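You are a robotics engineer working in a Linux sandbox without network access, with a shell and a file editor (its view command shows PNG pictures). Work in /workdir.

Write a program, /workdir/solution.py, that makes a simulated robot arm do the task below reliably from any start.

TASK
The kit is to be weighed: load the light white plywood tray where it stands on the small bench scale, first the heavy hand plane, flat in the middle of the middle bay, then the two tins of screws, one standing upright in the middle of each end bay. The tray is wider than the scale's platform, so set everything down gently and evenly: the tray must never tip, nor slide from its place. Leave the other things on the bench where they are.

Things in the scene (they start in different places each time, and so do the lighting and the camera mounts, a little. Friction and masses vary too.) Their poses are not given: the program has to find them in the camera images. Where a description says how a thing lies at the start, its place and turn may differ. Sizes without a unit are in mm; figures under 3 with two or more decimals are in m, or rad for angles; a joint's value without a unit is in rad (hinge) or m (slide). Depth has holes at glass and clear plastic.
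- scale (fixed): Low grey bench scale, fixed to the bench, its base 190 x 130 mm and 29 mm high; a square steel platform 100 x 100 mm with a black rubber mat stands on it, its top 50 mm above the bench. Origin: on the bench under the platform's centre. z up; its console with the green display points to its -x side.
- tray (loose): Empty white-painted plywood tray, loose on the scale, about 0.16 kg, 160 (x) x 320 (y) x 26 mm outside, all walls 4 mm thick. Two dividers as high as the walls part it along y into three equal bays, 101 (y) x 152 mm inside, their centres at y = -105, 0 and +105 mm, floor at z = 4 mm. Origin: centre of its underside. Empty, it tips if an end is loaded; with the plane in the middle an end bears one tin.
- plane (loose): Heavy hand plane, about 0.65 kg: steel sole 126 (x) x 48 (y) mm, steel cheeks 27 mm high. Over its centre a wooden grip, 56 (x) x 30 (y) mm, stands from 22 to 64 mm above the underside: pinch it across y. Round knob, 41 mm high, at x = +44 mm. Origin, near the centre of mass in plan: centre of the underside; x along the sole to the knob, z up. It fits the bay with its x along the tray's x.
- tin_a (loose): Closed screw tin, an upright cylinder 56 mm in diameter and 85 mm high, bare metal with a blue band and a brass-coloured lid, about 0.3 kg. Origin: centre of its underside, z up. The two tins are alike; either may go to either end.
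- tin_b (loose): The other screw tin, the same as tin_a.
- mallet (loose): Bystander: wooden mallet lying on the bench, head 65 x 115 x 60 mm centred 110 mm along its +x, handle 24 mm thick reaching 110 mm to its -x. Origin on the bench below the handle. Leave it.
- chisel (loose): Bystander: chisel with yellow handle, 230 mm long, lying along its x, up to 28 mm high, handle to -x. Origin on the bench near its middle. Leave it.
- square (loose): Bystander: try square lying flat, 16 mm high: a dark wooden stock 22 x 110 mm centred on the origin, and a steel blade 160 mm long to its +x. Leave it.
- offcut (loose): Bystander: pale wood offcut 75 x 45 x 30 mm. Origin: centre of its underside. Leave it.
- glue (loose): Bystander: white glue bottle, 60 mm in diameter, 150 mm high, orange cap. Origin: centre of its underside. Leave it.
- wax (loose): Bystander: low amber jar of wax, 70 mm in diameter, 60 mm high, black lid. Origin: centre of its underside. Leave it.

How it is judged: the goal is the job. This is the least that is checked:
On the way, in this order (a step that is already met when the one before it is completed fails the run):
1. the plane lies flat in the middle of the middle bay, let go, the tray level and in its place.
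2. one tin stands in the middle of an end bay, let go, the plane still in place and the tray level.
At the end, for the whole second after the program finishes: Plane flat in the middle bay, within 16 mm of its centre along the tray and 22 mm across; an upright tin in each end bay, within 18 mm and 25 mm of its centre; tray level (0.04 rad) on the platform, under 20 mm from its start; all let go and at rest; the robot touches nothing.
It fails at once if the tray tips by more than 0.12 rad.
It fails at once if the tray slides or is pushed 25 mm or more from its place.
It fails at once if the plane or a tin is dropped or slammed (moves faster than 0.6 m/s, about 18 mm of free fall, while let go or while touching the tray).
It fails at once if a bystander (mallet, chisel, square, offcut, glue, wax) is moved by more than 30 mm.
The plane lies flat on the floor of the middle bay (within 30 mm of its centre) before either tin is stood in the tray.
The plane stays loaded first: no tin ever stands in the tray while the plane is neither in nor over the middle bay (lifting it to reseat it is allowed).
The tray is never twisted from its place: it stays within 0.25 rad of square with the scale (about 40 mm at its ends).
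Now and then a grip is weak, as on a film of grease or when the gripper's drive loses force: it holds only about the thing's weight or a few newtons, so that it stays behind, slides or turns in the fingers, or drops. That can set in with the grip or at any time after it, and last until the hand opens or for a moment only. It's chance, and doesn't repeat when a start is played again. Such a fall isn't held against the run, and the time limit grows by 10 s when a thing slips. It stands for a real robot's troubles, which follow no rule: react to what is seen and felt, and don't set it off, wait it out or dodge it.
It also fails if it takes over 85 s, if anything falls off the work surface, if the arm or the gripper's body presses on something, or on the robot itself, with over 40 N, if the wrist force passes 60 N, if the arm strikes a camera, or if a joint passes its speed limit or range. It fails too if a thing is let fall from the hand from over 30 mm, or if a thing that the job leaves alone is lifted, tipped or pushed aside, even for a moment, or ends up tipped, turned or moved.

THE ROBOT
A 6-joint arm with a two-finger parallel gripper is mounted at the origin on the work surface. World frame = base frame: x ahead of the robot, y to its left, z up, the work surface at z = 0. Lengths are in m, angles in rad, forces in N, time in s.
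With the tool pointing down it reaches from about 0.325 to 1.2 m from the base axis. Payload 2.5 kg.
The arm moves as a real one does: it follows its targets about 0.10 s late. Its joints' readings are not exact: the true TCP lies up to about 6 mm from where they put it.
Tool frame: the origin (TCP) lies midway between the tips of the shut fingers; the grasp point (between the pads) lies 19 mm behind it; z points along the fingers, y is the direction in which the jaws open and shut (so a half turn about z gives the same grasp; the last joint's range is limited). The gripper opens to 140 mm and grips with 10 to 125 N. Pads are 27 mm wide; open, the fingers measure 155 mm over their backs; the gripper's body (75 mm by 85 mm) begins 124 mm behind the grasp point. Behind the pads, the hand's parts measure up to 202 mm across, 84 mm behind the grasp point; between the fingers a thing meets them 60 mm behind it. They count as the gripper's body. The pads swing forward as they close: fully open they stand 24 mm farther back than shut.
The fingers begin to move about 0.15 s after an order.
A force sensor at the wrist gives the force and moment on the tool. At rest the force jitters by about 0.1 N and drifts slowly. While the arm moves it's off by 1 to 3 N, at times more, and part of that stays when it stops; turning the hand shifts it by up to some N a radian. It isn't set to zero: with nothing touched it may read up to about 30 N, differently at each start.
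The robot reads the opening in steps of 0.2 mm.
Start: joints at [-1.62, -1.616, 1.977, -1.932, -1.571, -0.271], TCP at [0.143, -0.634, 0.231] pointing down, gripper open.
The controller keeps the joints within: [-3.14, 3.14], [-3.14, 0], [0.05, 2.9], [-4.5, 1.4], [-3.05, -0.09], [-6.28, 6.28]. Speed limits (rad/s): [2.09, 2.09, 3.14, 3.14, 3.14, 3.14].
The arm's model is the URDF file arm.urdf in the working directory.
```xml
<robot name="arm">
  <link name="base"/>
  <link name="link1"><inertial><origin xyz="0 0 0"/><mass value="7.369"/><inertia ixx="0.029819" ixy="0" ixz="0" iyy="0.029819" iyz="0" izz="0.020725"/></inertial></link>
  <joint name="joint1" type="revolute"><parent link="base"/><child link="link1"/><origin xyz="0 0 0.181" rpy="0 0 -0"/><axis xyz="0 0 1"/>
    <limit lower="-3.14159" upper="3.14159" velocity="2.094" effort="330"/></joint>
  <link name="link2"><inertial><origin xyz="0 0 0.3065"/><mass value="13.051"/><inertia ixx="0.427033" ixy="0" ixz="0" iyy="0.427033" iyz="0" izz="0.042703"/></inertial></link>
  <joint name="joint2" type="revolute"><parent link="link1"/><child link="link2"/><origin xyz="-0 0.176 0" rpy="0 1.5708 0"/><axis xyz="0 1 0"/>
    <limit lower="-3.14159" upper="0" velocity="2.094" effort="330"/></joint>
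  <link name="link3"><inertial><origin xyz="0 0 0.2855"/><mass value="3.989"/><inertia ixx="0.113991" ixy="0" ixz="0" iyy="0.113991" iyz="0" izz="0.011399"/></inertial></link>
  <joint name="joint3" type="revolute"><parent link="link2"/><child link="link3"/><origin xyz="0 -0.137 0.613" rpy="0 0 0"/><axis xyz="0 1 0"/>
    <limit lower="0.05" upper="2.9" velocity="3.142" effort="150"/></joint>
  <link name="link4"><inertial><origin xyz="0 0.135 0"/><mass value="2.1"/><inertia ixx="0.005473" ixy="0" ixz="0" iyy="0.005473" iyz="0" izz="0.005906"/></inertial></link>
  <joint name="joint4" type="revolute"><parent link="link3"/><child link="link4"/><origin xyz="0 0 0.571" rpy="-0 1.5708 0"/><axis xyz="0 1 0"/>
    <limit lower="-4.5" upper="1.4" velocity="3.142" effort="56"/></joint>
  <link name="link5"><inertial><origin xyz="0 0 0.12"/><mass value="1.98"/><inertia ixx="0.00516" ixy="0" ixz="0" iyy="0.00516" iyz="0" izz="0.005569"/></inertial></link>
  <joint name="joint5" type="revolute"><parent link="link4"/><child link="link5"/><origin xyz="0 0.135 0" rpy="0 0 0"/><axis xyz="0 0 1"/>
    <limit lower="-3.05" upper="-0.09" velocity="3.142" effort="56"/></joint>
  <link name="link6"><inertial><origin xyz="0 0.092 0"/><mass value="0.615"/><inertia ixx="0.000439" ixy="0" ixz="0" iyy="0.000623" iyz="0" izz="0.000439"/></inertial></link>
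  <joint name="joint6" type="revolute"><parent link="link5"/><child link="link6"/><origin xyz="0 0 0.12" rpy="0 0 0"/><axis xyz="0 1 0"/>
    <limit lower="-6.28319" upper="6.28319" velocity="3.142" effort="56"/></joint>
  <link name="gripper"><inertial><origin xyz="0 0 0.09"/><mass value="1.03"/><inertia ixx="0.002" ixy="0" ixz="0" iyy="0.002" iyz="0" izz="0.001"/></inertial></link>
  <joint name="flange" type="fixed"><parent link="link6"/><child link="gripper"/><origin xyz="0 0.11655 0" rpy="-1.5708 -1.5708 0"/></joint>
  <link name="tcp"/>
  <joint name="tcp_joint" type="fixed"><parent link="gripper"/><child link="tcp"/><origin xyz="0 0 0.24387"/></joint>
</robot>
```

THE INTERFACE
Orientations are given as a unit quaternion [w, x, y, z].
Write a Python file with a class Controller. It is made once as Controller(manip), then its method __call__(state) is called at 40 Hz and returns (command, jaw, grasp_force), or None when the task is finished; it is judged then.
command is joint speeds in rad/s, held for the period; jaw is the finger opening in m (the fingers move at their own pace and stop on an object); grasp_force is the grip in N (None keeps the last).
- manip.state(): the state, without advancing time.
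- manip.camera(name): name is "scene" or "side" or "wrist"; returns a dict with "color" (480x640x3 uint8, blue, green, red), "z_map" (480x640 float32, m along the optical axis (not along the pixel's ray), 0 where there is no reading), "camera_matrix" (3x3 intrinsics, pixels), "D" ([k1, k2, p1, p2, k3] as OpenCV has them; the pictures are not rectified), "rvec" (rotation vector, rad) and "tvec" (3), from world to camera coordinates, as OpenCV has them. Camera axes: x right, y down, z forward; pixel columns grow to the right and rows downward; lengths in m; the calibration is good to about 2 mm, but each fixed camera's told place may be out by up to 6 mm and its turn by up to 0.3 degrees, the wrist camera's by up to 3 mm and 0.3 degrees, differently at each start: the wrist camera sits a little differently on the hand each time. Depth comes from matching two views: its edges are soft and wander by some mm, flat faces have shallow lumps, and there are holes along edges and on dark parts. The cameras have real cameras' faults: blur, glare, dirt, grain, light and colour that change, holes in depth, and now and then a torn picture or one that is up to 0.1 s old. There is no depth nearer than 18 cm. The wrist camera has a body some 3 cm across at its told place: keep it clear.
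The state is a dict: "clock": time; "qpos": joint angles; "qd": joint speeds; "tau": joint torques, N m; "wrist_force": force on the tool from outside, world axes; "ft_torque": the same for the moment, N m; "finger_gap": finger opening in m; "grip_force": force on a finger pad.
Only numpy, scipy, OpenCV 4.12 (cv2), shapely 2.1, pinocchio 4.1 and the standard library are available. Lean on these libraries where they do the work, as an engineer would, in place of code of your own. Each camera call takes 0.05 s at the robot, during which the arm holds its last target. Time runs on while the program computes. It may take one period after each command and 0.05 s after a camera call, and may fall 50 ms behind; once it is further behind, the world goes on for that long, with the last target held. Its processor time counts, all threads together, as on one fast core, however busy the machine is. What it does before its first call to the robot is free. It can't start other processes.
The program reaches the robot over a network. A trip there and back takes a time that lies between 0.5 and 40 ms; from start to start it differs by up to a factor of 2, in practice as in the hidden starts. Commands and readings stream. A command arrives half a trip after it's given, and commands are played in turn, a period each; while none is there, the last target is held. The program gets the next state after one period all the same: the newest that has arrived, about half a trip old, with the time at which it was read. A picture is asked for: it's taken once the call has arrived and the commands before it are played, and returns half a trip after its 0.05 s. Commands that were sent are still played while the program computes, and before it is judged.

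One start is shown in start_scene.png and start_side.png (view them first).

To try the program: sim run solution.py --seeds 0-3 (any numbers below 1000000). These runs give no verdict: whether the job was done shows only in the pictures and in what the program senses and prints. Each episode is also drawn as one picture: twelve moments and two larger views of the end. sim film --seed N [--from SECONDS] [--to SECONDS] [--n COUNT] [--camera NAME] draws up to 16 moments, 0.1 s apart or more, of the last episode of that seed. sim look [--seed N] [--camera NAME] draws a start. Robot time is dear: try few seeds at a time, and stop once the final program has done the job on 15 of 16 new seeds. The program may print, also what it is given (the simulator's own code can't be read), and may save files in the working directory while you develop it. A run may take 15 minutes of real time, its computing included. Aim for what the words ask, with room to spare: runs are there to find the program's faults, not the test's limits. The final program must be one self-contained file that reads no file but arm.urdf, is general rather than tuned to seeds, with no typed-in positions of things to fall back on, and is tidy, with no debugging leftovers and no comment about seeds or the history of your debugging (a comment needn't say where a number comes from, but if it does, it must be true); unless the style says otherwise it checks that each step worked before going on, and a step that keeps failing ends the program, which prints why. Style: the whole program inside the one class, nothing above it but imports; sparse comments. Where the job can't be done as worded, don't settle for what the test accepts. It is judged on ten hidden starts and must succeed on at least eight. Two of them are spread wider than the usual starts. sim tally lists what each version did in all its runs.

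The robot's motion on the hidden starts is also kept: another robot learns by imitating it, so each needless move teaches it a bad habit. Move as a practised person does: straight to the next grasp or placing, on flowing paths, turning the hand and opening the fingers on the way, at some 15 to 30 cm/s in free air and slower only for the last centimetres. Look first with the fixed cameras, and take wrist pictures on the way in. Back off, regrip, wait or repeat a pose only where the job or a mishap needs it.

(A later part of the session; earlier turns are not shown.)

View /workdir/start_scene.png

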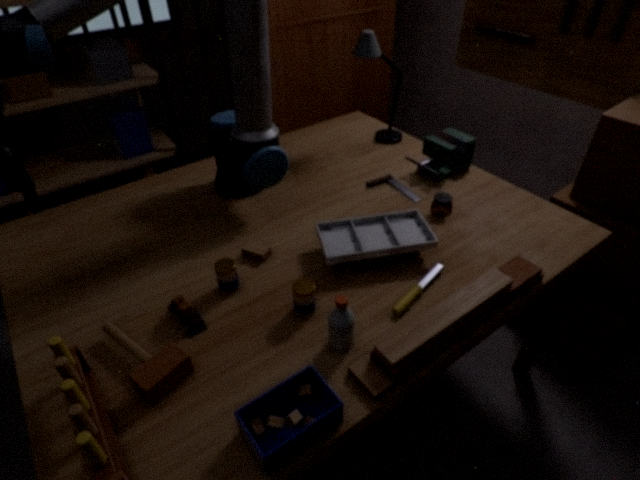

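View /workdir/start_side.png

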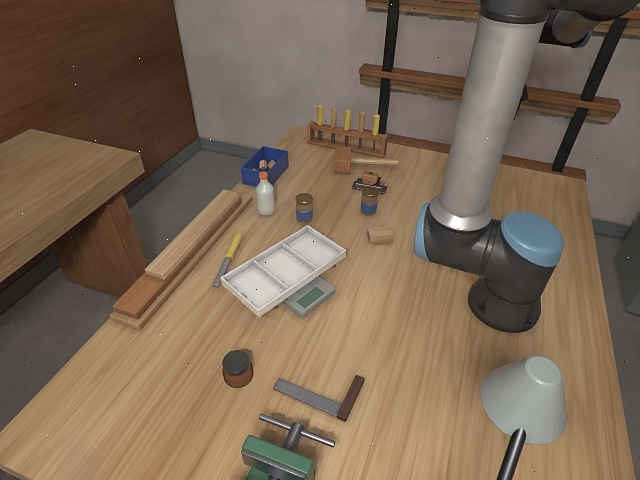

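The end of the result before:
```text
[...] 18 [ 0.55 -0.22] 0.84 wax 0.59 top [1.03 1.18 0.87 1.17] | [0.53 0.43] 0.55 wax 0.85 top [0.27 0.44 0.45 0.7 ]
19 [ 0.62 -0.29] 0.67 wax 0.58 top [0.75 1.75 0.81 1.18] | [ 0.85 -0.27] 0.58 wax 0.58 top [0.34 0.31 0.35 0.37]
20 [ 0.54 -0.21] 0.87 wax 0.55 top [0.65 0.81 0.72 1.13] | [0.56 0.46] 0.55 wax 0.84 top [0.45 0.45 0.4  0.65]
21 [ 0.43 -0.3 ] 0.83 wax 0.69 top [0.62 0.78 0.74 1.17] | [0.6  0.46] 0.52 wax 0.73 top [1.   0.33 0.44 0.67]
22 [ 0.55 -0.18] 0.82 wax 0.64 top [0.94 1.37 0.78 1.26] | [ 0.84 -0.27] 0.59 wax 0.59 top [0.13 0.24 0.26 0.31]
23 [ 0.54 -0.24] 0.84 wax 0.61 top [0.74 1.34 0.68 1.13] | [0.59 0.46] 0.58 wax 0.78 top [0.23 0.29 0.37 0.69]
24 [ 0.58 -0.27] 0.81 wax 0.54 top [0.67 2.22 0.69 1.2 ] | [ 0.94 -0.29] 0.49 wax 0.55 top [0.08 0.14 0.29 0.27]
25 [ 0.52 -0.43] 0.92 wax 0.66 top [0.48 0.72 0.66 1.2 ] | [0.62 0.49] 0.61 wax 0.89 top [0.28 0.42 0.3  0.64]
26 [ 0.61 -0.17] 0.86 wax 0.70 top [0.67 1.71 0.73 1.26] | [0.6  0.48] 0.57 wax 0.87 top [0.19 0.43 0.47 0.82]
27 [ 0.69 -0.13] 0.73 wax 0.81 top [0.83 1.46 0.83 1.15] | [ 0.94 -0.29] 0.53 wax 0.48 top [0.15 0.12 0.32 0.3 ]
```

```bash
cd /workdir; awk 'length>120' solution.py; grep -n "#" solution.py; sed -n '/def find_everything/,/def map_clutter/p' solution.py; sim run solution.py --seeds 1000-1007 | grep -v printed | tee final1.txt
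```

```text
33:    # slabs: (level, top, half length, half width, corner radius), the outlines seen from above.
34:    # profile: boxes (x, z, half length, half height), the side view along the jaws.
92:    # The job
97:        # The far end is loaded first, so that no tin is carried over the other.
136:            self.steer(goal)  # the fingers are still around it
259:            # A leaning hand cannot see the thing's top from close by.
346:    # Choosing hand poses
351:            # Taken leaning towards its lid, it can be stood up with a lean the other way.
443:    # Motion: the plan holds one pose step a period, and strokes are summed into it.
498:        # The last stretch stays high enough for the wrist pictures to take effect.
519:    # Kinematics
540:    # Pictures
631:    # Finding things
663:        # Only the places that score best regardless of yaw are tried at every yaw.
680:        self.picture("wrist")  # taken at rest, it tells where the camera sits on the hand
692:                # From afar the wax jar can pass for the plane: the likelier pairing of the two wins.
709:        # Depth smears out behind edges; another camera sees through the smear.
726:        # A thing that was seen from close by has not gone where something else stands;
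727:        # one that was not is not where it seemed to be.
    def find_everything(self):
        self.picture("wrist")  # taken at rest, it tells where the camera sits on the hand
        for _ in range(4):
            views = [self.picture("scene"), self.picture("side")]

            def find(names, found):
                for name in names:
                    found = found + [self.search(name, views, self.bench_grid, avoid=[t.xy for t in found])]
                return found

            found = find(["tray", "tin", "tin", "plane"], [])
            rival = find(["plane"], found)[4]
            if rival.score > found[3].score - 0.1:
                # From afar the wax jar can pass for the plane: the likelier pairing of the two wins.
                as_wax = [self.search("wax", views, self.grid(t.xy, 0.06)).score for t in (found[3], rival)]
                if rival.score + as_wax[0] > found[3].score + as_wax[1] and rival.score > 0.62:
                    found[3] = rival
            weakest = min(found, key=lambda thing: thing.score)
            if weakest.score > 0.45:
                self.tray, self.things = found[0], found[:0:-1]
                self.measure_tray(min(views, key=lambda view: np.hypot(*(view.eye[:2] - self.tray.xy))))
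                self.map_clutter(views)
                return
        raise self.Failure(f"the {weakest.name} is not to be found on the bench")

    def map_clutter(self, views):
seed 1000: ran (27.72 s, 0.28 s of it while the program computed)
  peaks (forces smoothed over 0.04 s; joint_speed as a share of its limit): {'wrist_N': 9.03, 'joint_speed': 0.26}
    7.8 s, plane: seated 2 mm off centre
    16.6 s, tin: seated 2 mm off centre
    25.4 s, tin: seated 2 mm off centre
    The tray is loaded.
seed 1001: ran (27.67 s, 0.12 s of it while the program computed)
  peaks (forces smoothed over 0.04 s; joint_speed as a share of its limit): {'wrist_N': 10.82, 'joint_speed': 0.25}
    7.9 s, plane: seated 2 mm off centre
    16.6 s, tin: seated 3 mm off centre
    25.3 s, tin: seated 3 mm off centre
    The tray is loaded.
seed 1002: ran (25.88 s, 0.19 s of it while the program computed)
  peaks (forces smoothed over 0.04 s; joint_speed as a share of its limit): {'wrist_N': 7.92, 'joint_speed': 0.23}
    7.8 s, plane: seated 1 mm off centre
    15.5 s, tin: seated 3 mm off centre
    23.6 s, tin: seated 2 mm off centre
    The tray is loaded.
seed 1003: ran (25.42 s, 0.18 s of it while the program computed)
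  peaks (forces smoothed over 0.04 s; joint_speed as a share of its limit): {'wrist_N': 9.21, 'joint_speed': 0.27}
    8.4 s, plane: seated 2 mm off centre
    15.9 s, tin: seated 2 mm off centre
    23.1 s, tin: seated 2 mm off centre
    The tray is loaded.
seed 1004: ran (26.7 s, 0.21 s of it while the program computed)
  peaks (forces smoothed over 0.04 s; joint_speed as a share of its limit): {'wrist_N': 8.86, 'joint_speed': 0.23}
    7.9 s, plane: seated 2 mm off centre
    15.9 s, tin: seated 2 mm off centre
    24.4 s, tin: seated 2 mm off centre
    The tray is loaded.
seed 1005: ran (24.81 s, 0.14 s of it while the program computed)
  peaks (forces smoothed over 0.04 s; joint_speed as a share of its limit): {'wrist_N': 10.37, 'joint_speed': 0.34}
    8.3 s, plane: seated 3 mm off centre
    15.4 s, tin: seated 0 mm off centre
    22.5 s, tin: seated 1 mm off centre
    The tray is loaded.
seed 1006: ran (28.24 s, 0.17 s of it while the program computed)
  peaks (forces smoothed over 0.04 s; joint_speed as a share of its limit): {'wrist_N': 11.31, 'joint_speed': 0.28}
    4.5 s, plane: it slipped out of the fingers
    10.4 s, plane: seated 3 mm off centre
    18.3 s, tin: seated 2 mm off centre
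    25.9 s, tin: seated 2 mm off centre
    The tray is loaded.
seed 1007: ran (24.15 s, 0.16 s of it while the program computed)
  peaks (forces smoothed over 0.04 s; joint_speed as a share of its limit): {'wrist_N': 10.72, 'joint_speed': 0.26}
    7.8 s, plane: seated 2 mm off centre
    14.7 s, tin: seated 3 mm off centre
    21.8 s, tin: seated 2 mm off centre
    The tray is loaded.
seed 1000 drawn, picture: /workdir/pics/film_54_1000.png
seed 1001 drawn, picture: /workdir/pics/film_54_1001.png
seed 1002 drawn, picture: /workdir/pics/film_54_1002.png
seed 1003 drawn, picture: /workdir/pics/film_54_1003.png
seed 1004 drawn, picture: /workdir/pics/film_54_1004.png
seed 1005 drawn, picture: /workdir/pics/film_54_1005.png
seed 1006 drawn, picture: /workdir/pics/film_54_1006.png
seed 1007 drawn, picture: /workdir/pics/film_54_1007.png
8 run
```

```bash
cd /workdir; sim run solution.py --seeds 1008-1015 | grep -v printed | tee final2.txt; sim tally | tail -3; python3 - <<'E'
import cv2,glob,numpy as np
ims=[]
for s in range(1000,1016):
    im=cv2.imread(glob.glob('pics/film_*_%d.png'%s)[-1])[675:];im=cv2.resize(im,None,fx=.55,fy=.55,interpolation=cv2.INTER_AREA);cv2.putText(im,str(s),(5,40),0,.7,(255,255,255),2);ims.append(im)
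ims+=[ims[0]*0]*2
cv2.imwrite('v.png',np.vstack([np.hstack(ims[i:i+3]) for i in range(0,18,3)]))
E
sim film --seed 1006 --from 3.4 --to 7.5 --n 12 --camera wrist
```

View /workdir/v.png

```text
seed 1008: ran (24.82 s, 0.18 s of it while the program computed)
  peaks (forces smoothed over 0.04 s; joint_speed as a share of its limit): {'wrist_N': 8.23, 'joint_speed': 0.41}
    7.8 s, plane: seated 2 mm off centre
    14.6 s, tin: seated 1 mm off centre
    22.5 s, tin: seated 1 mm off centre
    The tray is loaded.
seed 1009: ran (25.24 s, 0.14 s of it while the program computed)
  peaks (forces smoothed over 0.04 s; joint_speed as a share of its limit): {'wrist_N': 8.47, 'joint_speed': 0.39}
    7.4 s, plane: seated 3 mm off centre
    14.4 s, tin: seated 2 mm off centre
    22.9 s, tin: seated 2 mm off centre
    The tray is loaded.
seed 1010: ran (29.01 s, 0.17 s of it while the program computed)
  peaks (forces smoothed over 0.04 s; joint_speed as a share of its limit): {'wrist_N': 9.56, 'joint_speed': 0.26}
    9.0 s, plane: seated 1 mm off centre
    16.9 s, tin: seated 2 mm off centre
    26.7 s, tin: seated 2 mm off centre
    The tray is loaded.
seed 1011: ran (27.37 s, 0.16 s of it while the program computed)
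  peaks (forces smoothed over 0.04 s; joint_speed as a share of its limit): {'wrist_N': 9.08, 'joint_speed': 0.32}
    7.9 s, plane: seated 3 mm off centre
    16.6 s, tin: seated 2 mm off centre
    25.0 s, tin: seated 2 mm off centre
    The tray is loaded.
seed 1012: ran (26.61 s, 0.08 s of it while the program computed)
  peaks (forces smoothed over 0.04 s; joint_speed as a share of its limit): {'wrist_N': 10.31, 'joint_speed': 0.23}
    3.6 s, plane: it slipped out of the fingers
    10.2 s, plane: seated 3 mm off centre
    16.9 s, tin: seated 3 mm off centre
    24.3 s, tin: seated 3 mm off centre
    The tray is loaded.
seed 1013: ran (27.53 s, 0.13 s of it while the program computed)
  peaks (forces smoothed over 0.04 s; joint_speed as a share of its limit): {'wrist_N': 10.37, 'joint_speed': 0.27}
    8.3 s, plane: seated 2 mm off centre
    16.6 s, tin: seated 2 mm off centre
    25.2 s, tin: seated 2 mm off centre
    The tray is loaded.
seed 1014: ran (24.97 s, 0.1 s of it while the program computed)
  peaks (forces smoothed over 0.04 s; joint_speed as a share of its limit): {'wrist_N': 9.09, 'joint_speed': 0.46}
    7.3 s, plane: seated 2 mm off centre
    14.5 s, tin: seated 1 mm off centre
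    22.6 s, tin: seated 1 mm off centre
    The tray is loaded.
seed 1015: ran (27.03 s, 0.12 s of it while the program computed)
  peaks (forces smoothed over 0.04 s; joint_speed as a share of its limit): {'wrist_N': 11.26, 'joint_speed': 0.48}
    8.0 s, plane: seated 2 mm off centre
    15.9 s, tin: seated 2 mm off centre
    24.7 s, tin: seated 3 mm off centre
    The tray is loaded.
seed 1008 drawn, picture: /workdir/pics/film_62_1008.png
seed 1009 drawn, picture: /workdir/pics/film_62_1009.png
seed 1010 drawn, picture: /workdir/pics/film_62_1010.png
seed 1011 drawn, picture: /workdir/pics/film_62_1011.png
seed 1012 drawn, picture: /workdir/pics/film_62_1012.png
seed 1013 drawn, picture: /workdir/pics/film_62_1013.png
seed 1014 drawn, picture: /workdir/pics/film_62_1014.png
seed 1015 drawn, picture: /workdir/pics/film_62_1015.png
8 run
version 11, dev.py: 2 runs, on seeds 24-25; peak wrist force 12 N, highest fall 26 mm, largest shift of a thing to be left alone 0 mm
version 12, dev.py: 2 runs, on seeds 26-27; peak wrist force 11 N, highest fall 82 mm, largest shift of a thing to be left alone 0 mm
version 13, solution.py as it stands: 16 runs, on seeds 1000-1015; peak wrist force 11 N, highest fall 0 mm, largest shift of a thing to be left alone 0 mm
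picture: /workdir/pics/part_4_1006.png
```

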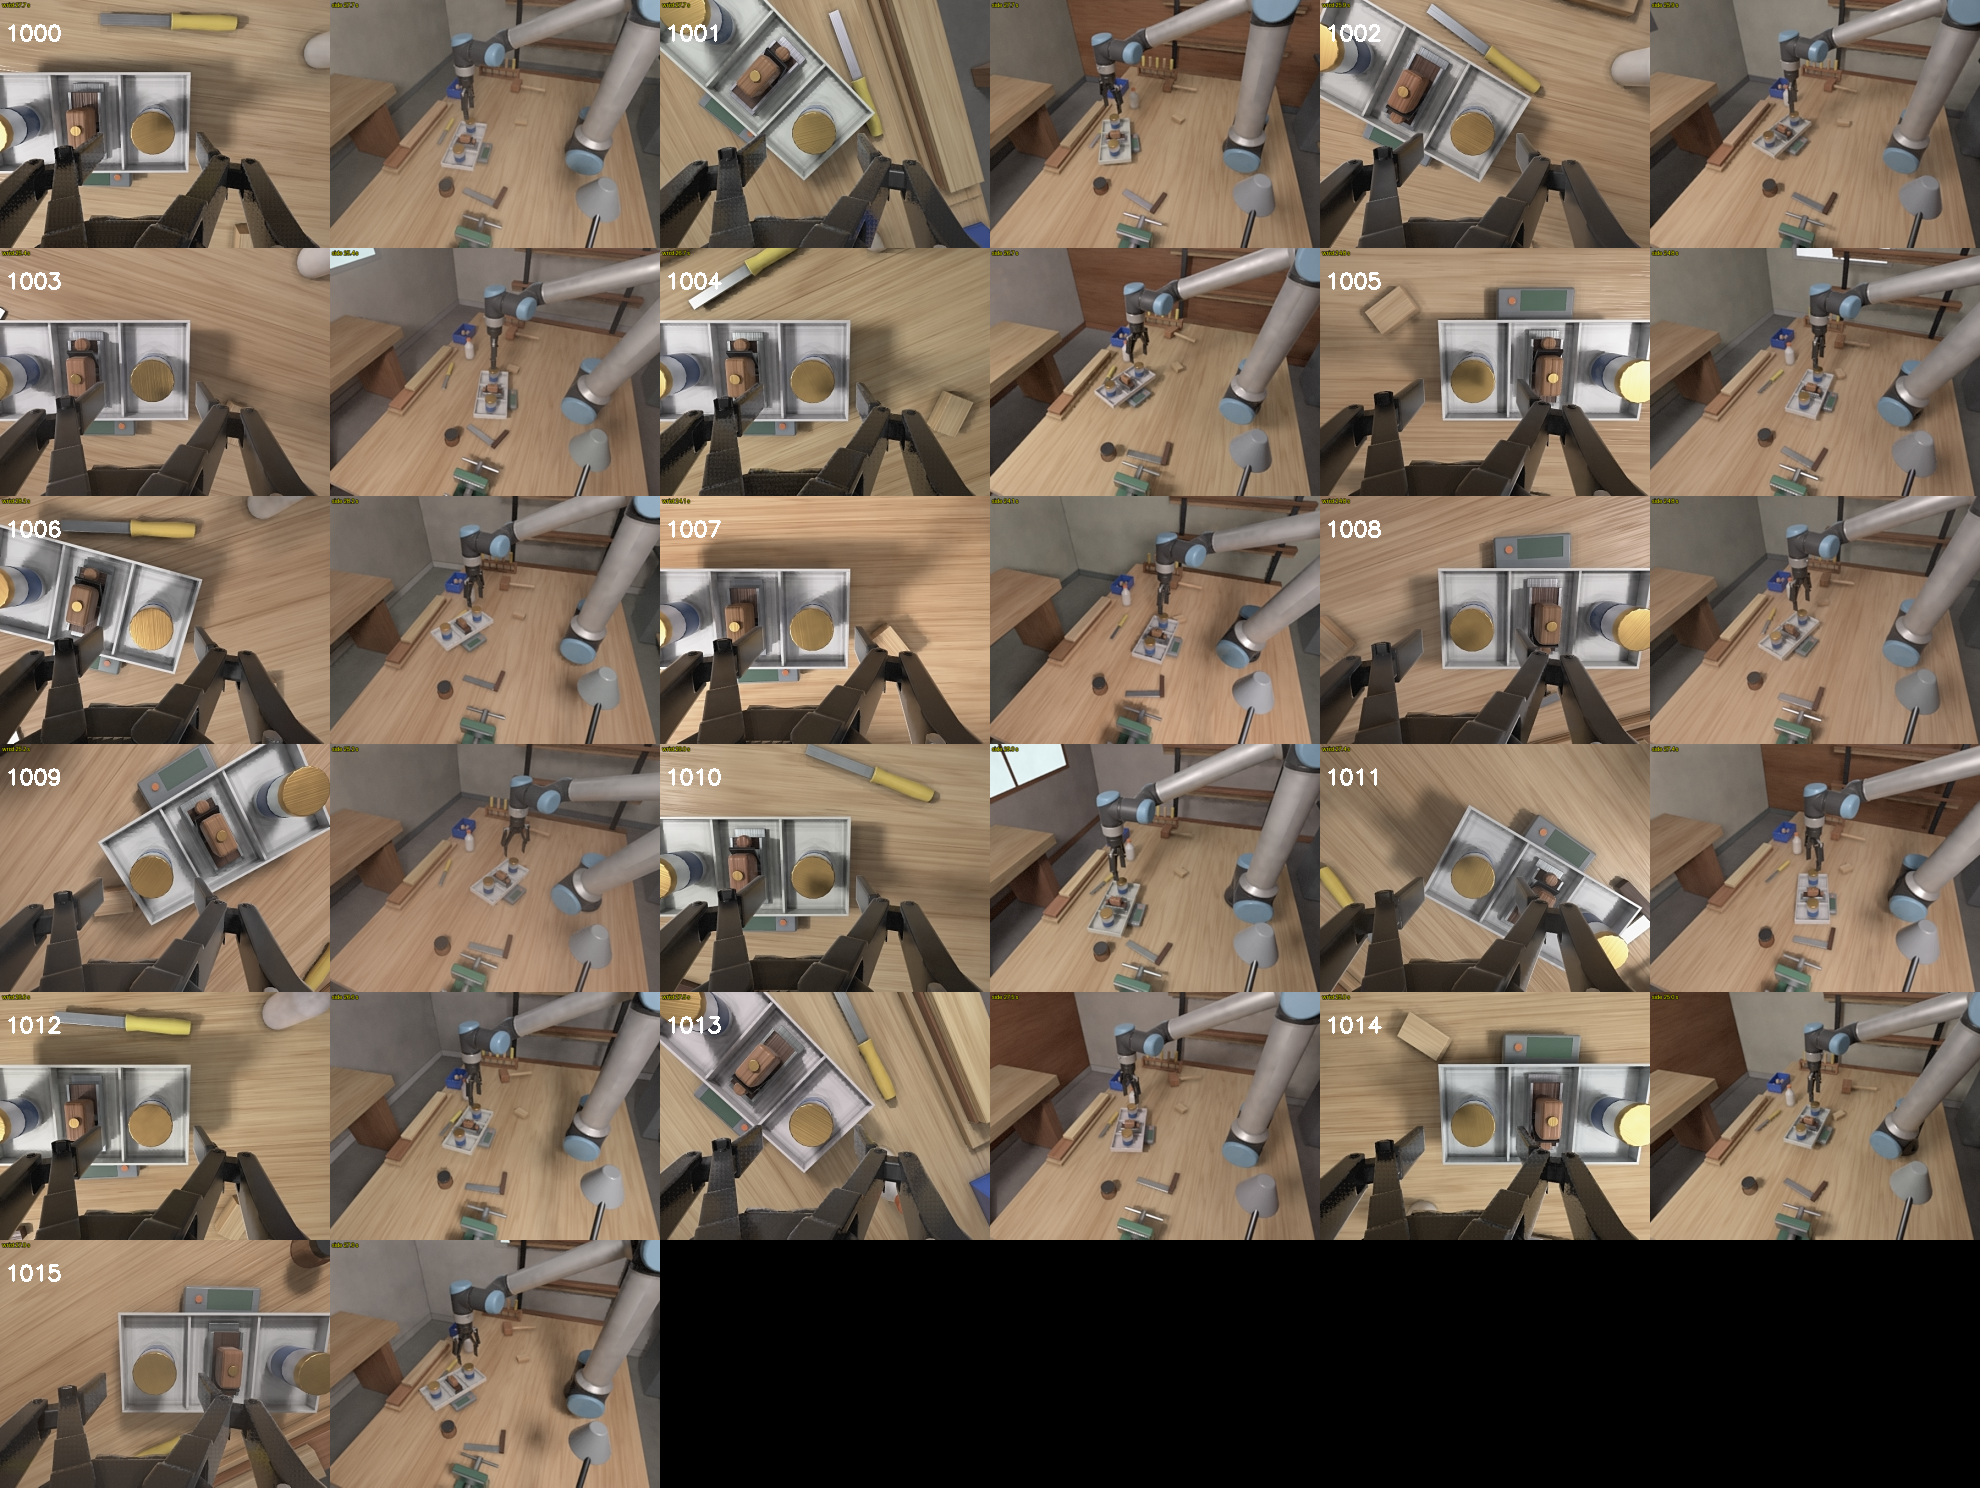

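```bash
cd /workdir; sim film --seed 1012 --from 2.6 --to 6.7 --n 12 --camera wrist; python3 -c "
import cv2,numpy as np
cv2.imwrite('/tmp/v.png',np.vstack([cv2.imread('pics/part_4_1006.png'),cv2.imread('pics/part_5_1012.png')]))"; mkdir -p /tmp/scratch; for f in *; do case $f in solution.py|arm.urdf|pics|start_*.png) ;; *) mv $f /tmp/scratch/;; esac; done; ls; sim tally | tail -1
```

View /tmp/v.png

```text
picture: /workdir/pics/part_5_1012.png
arm.urdf
pics
solution.py
start_scene.png
start_side.png
version 13, solution.py as it stands: 16 runs, on seeds 1000-1015; peak wrist force 11 N, highest fall 0 mm, largest shift of a thing to be left alone 0 mm
```

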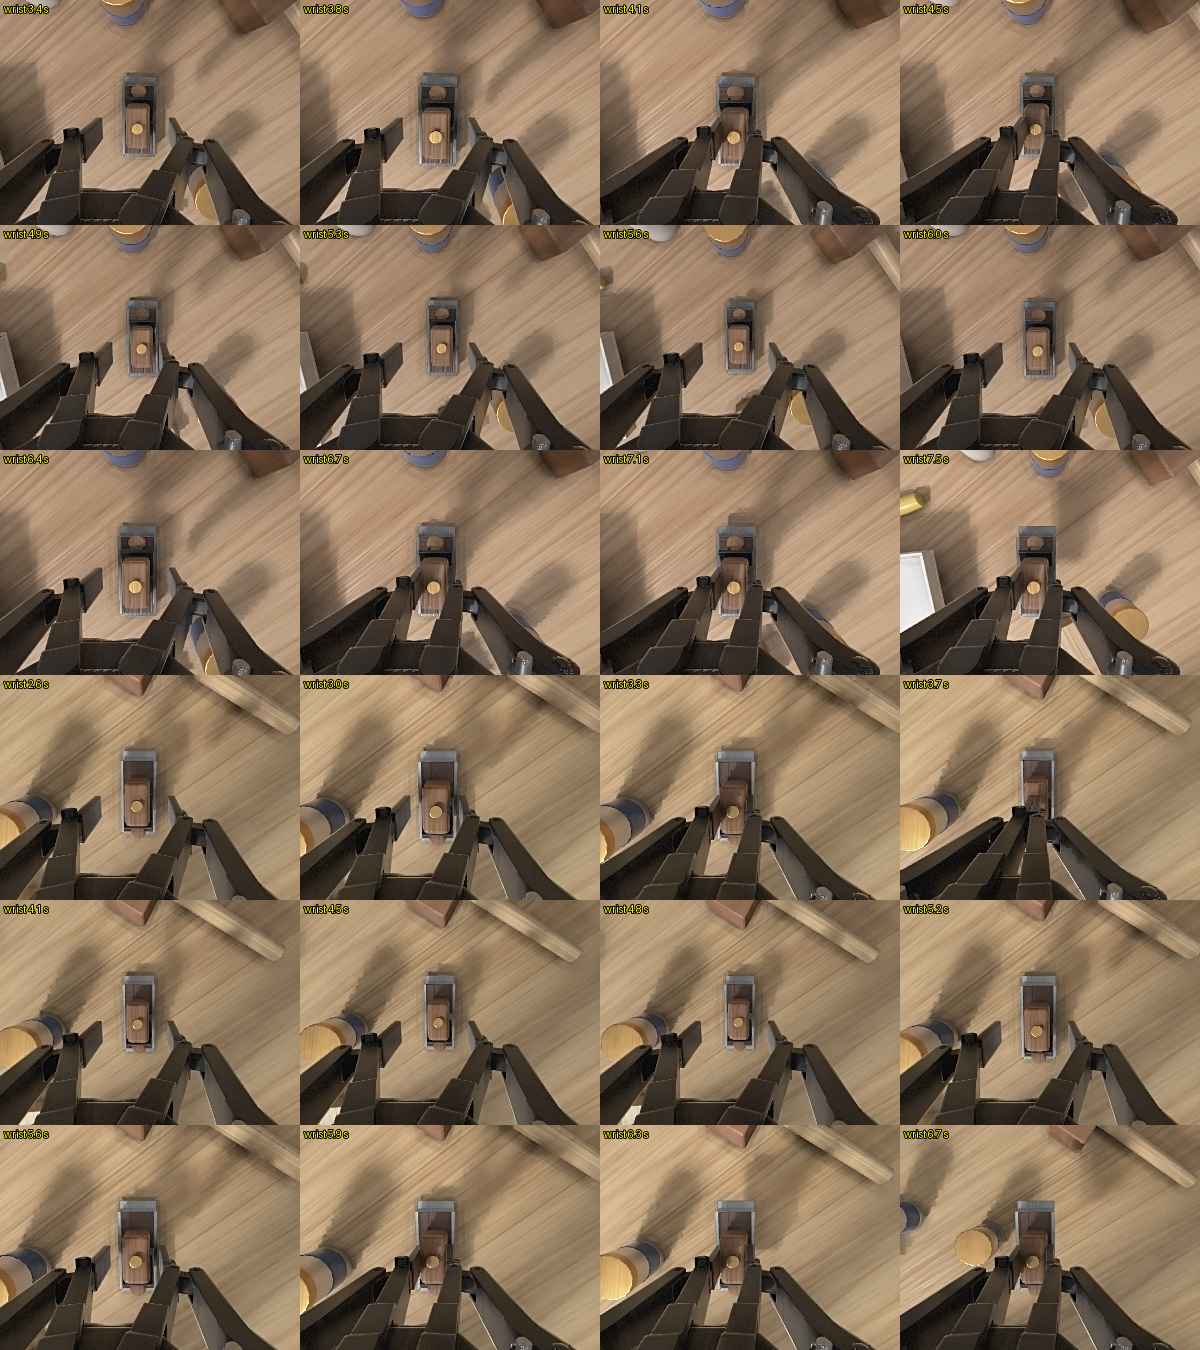

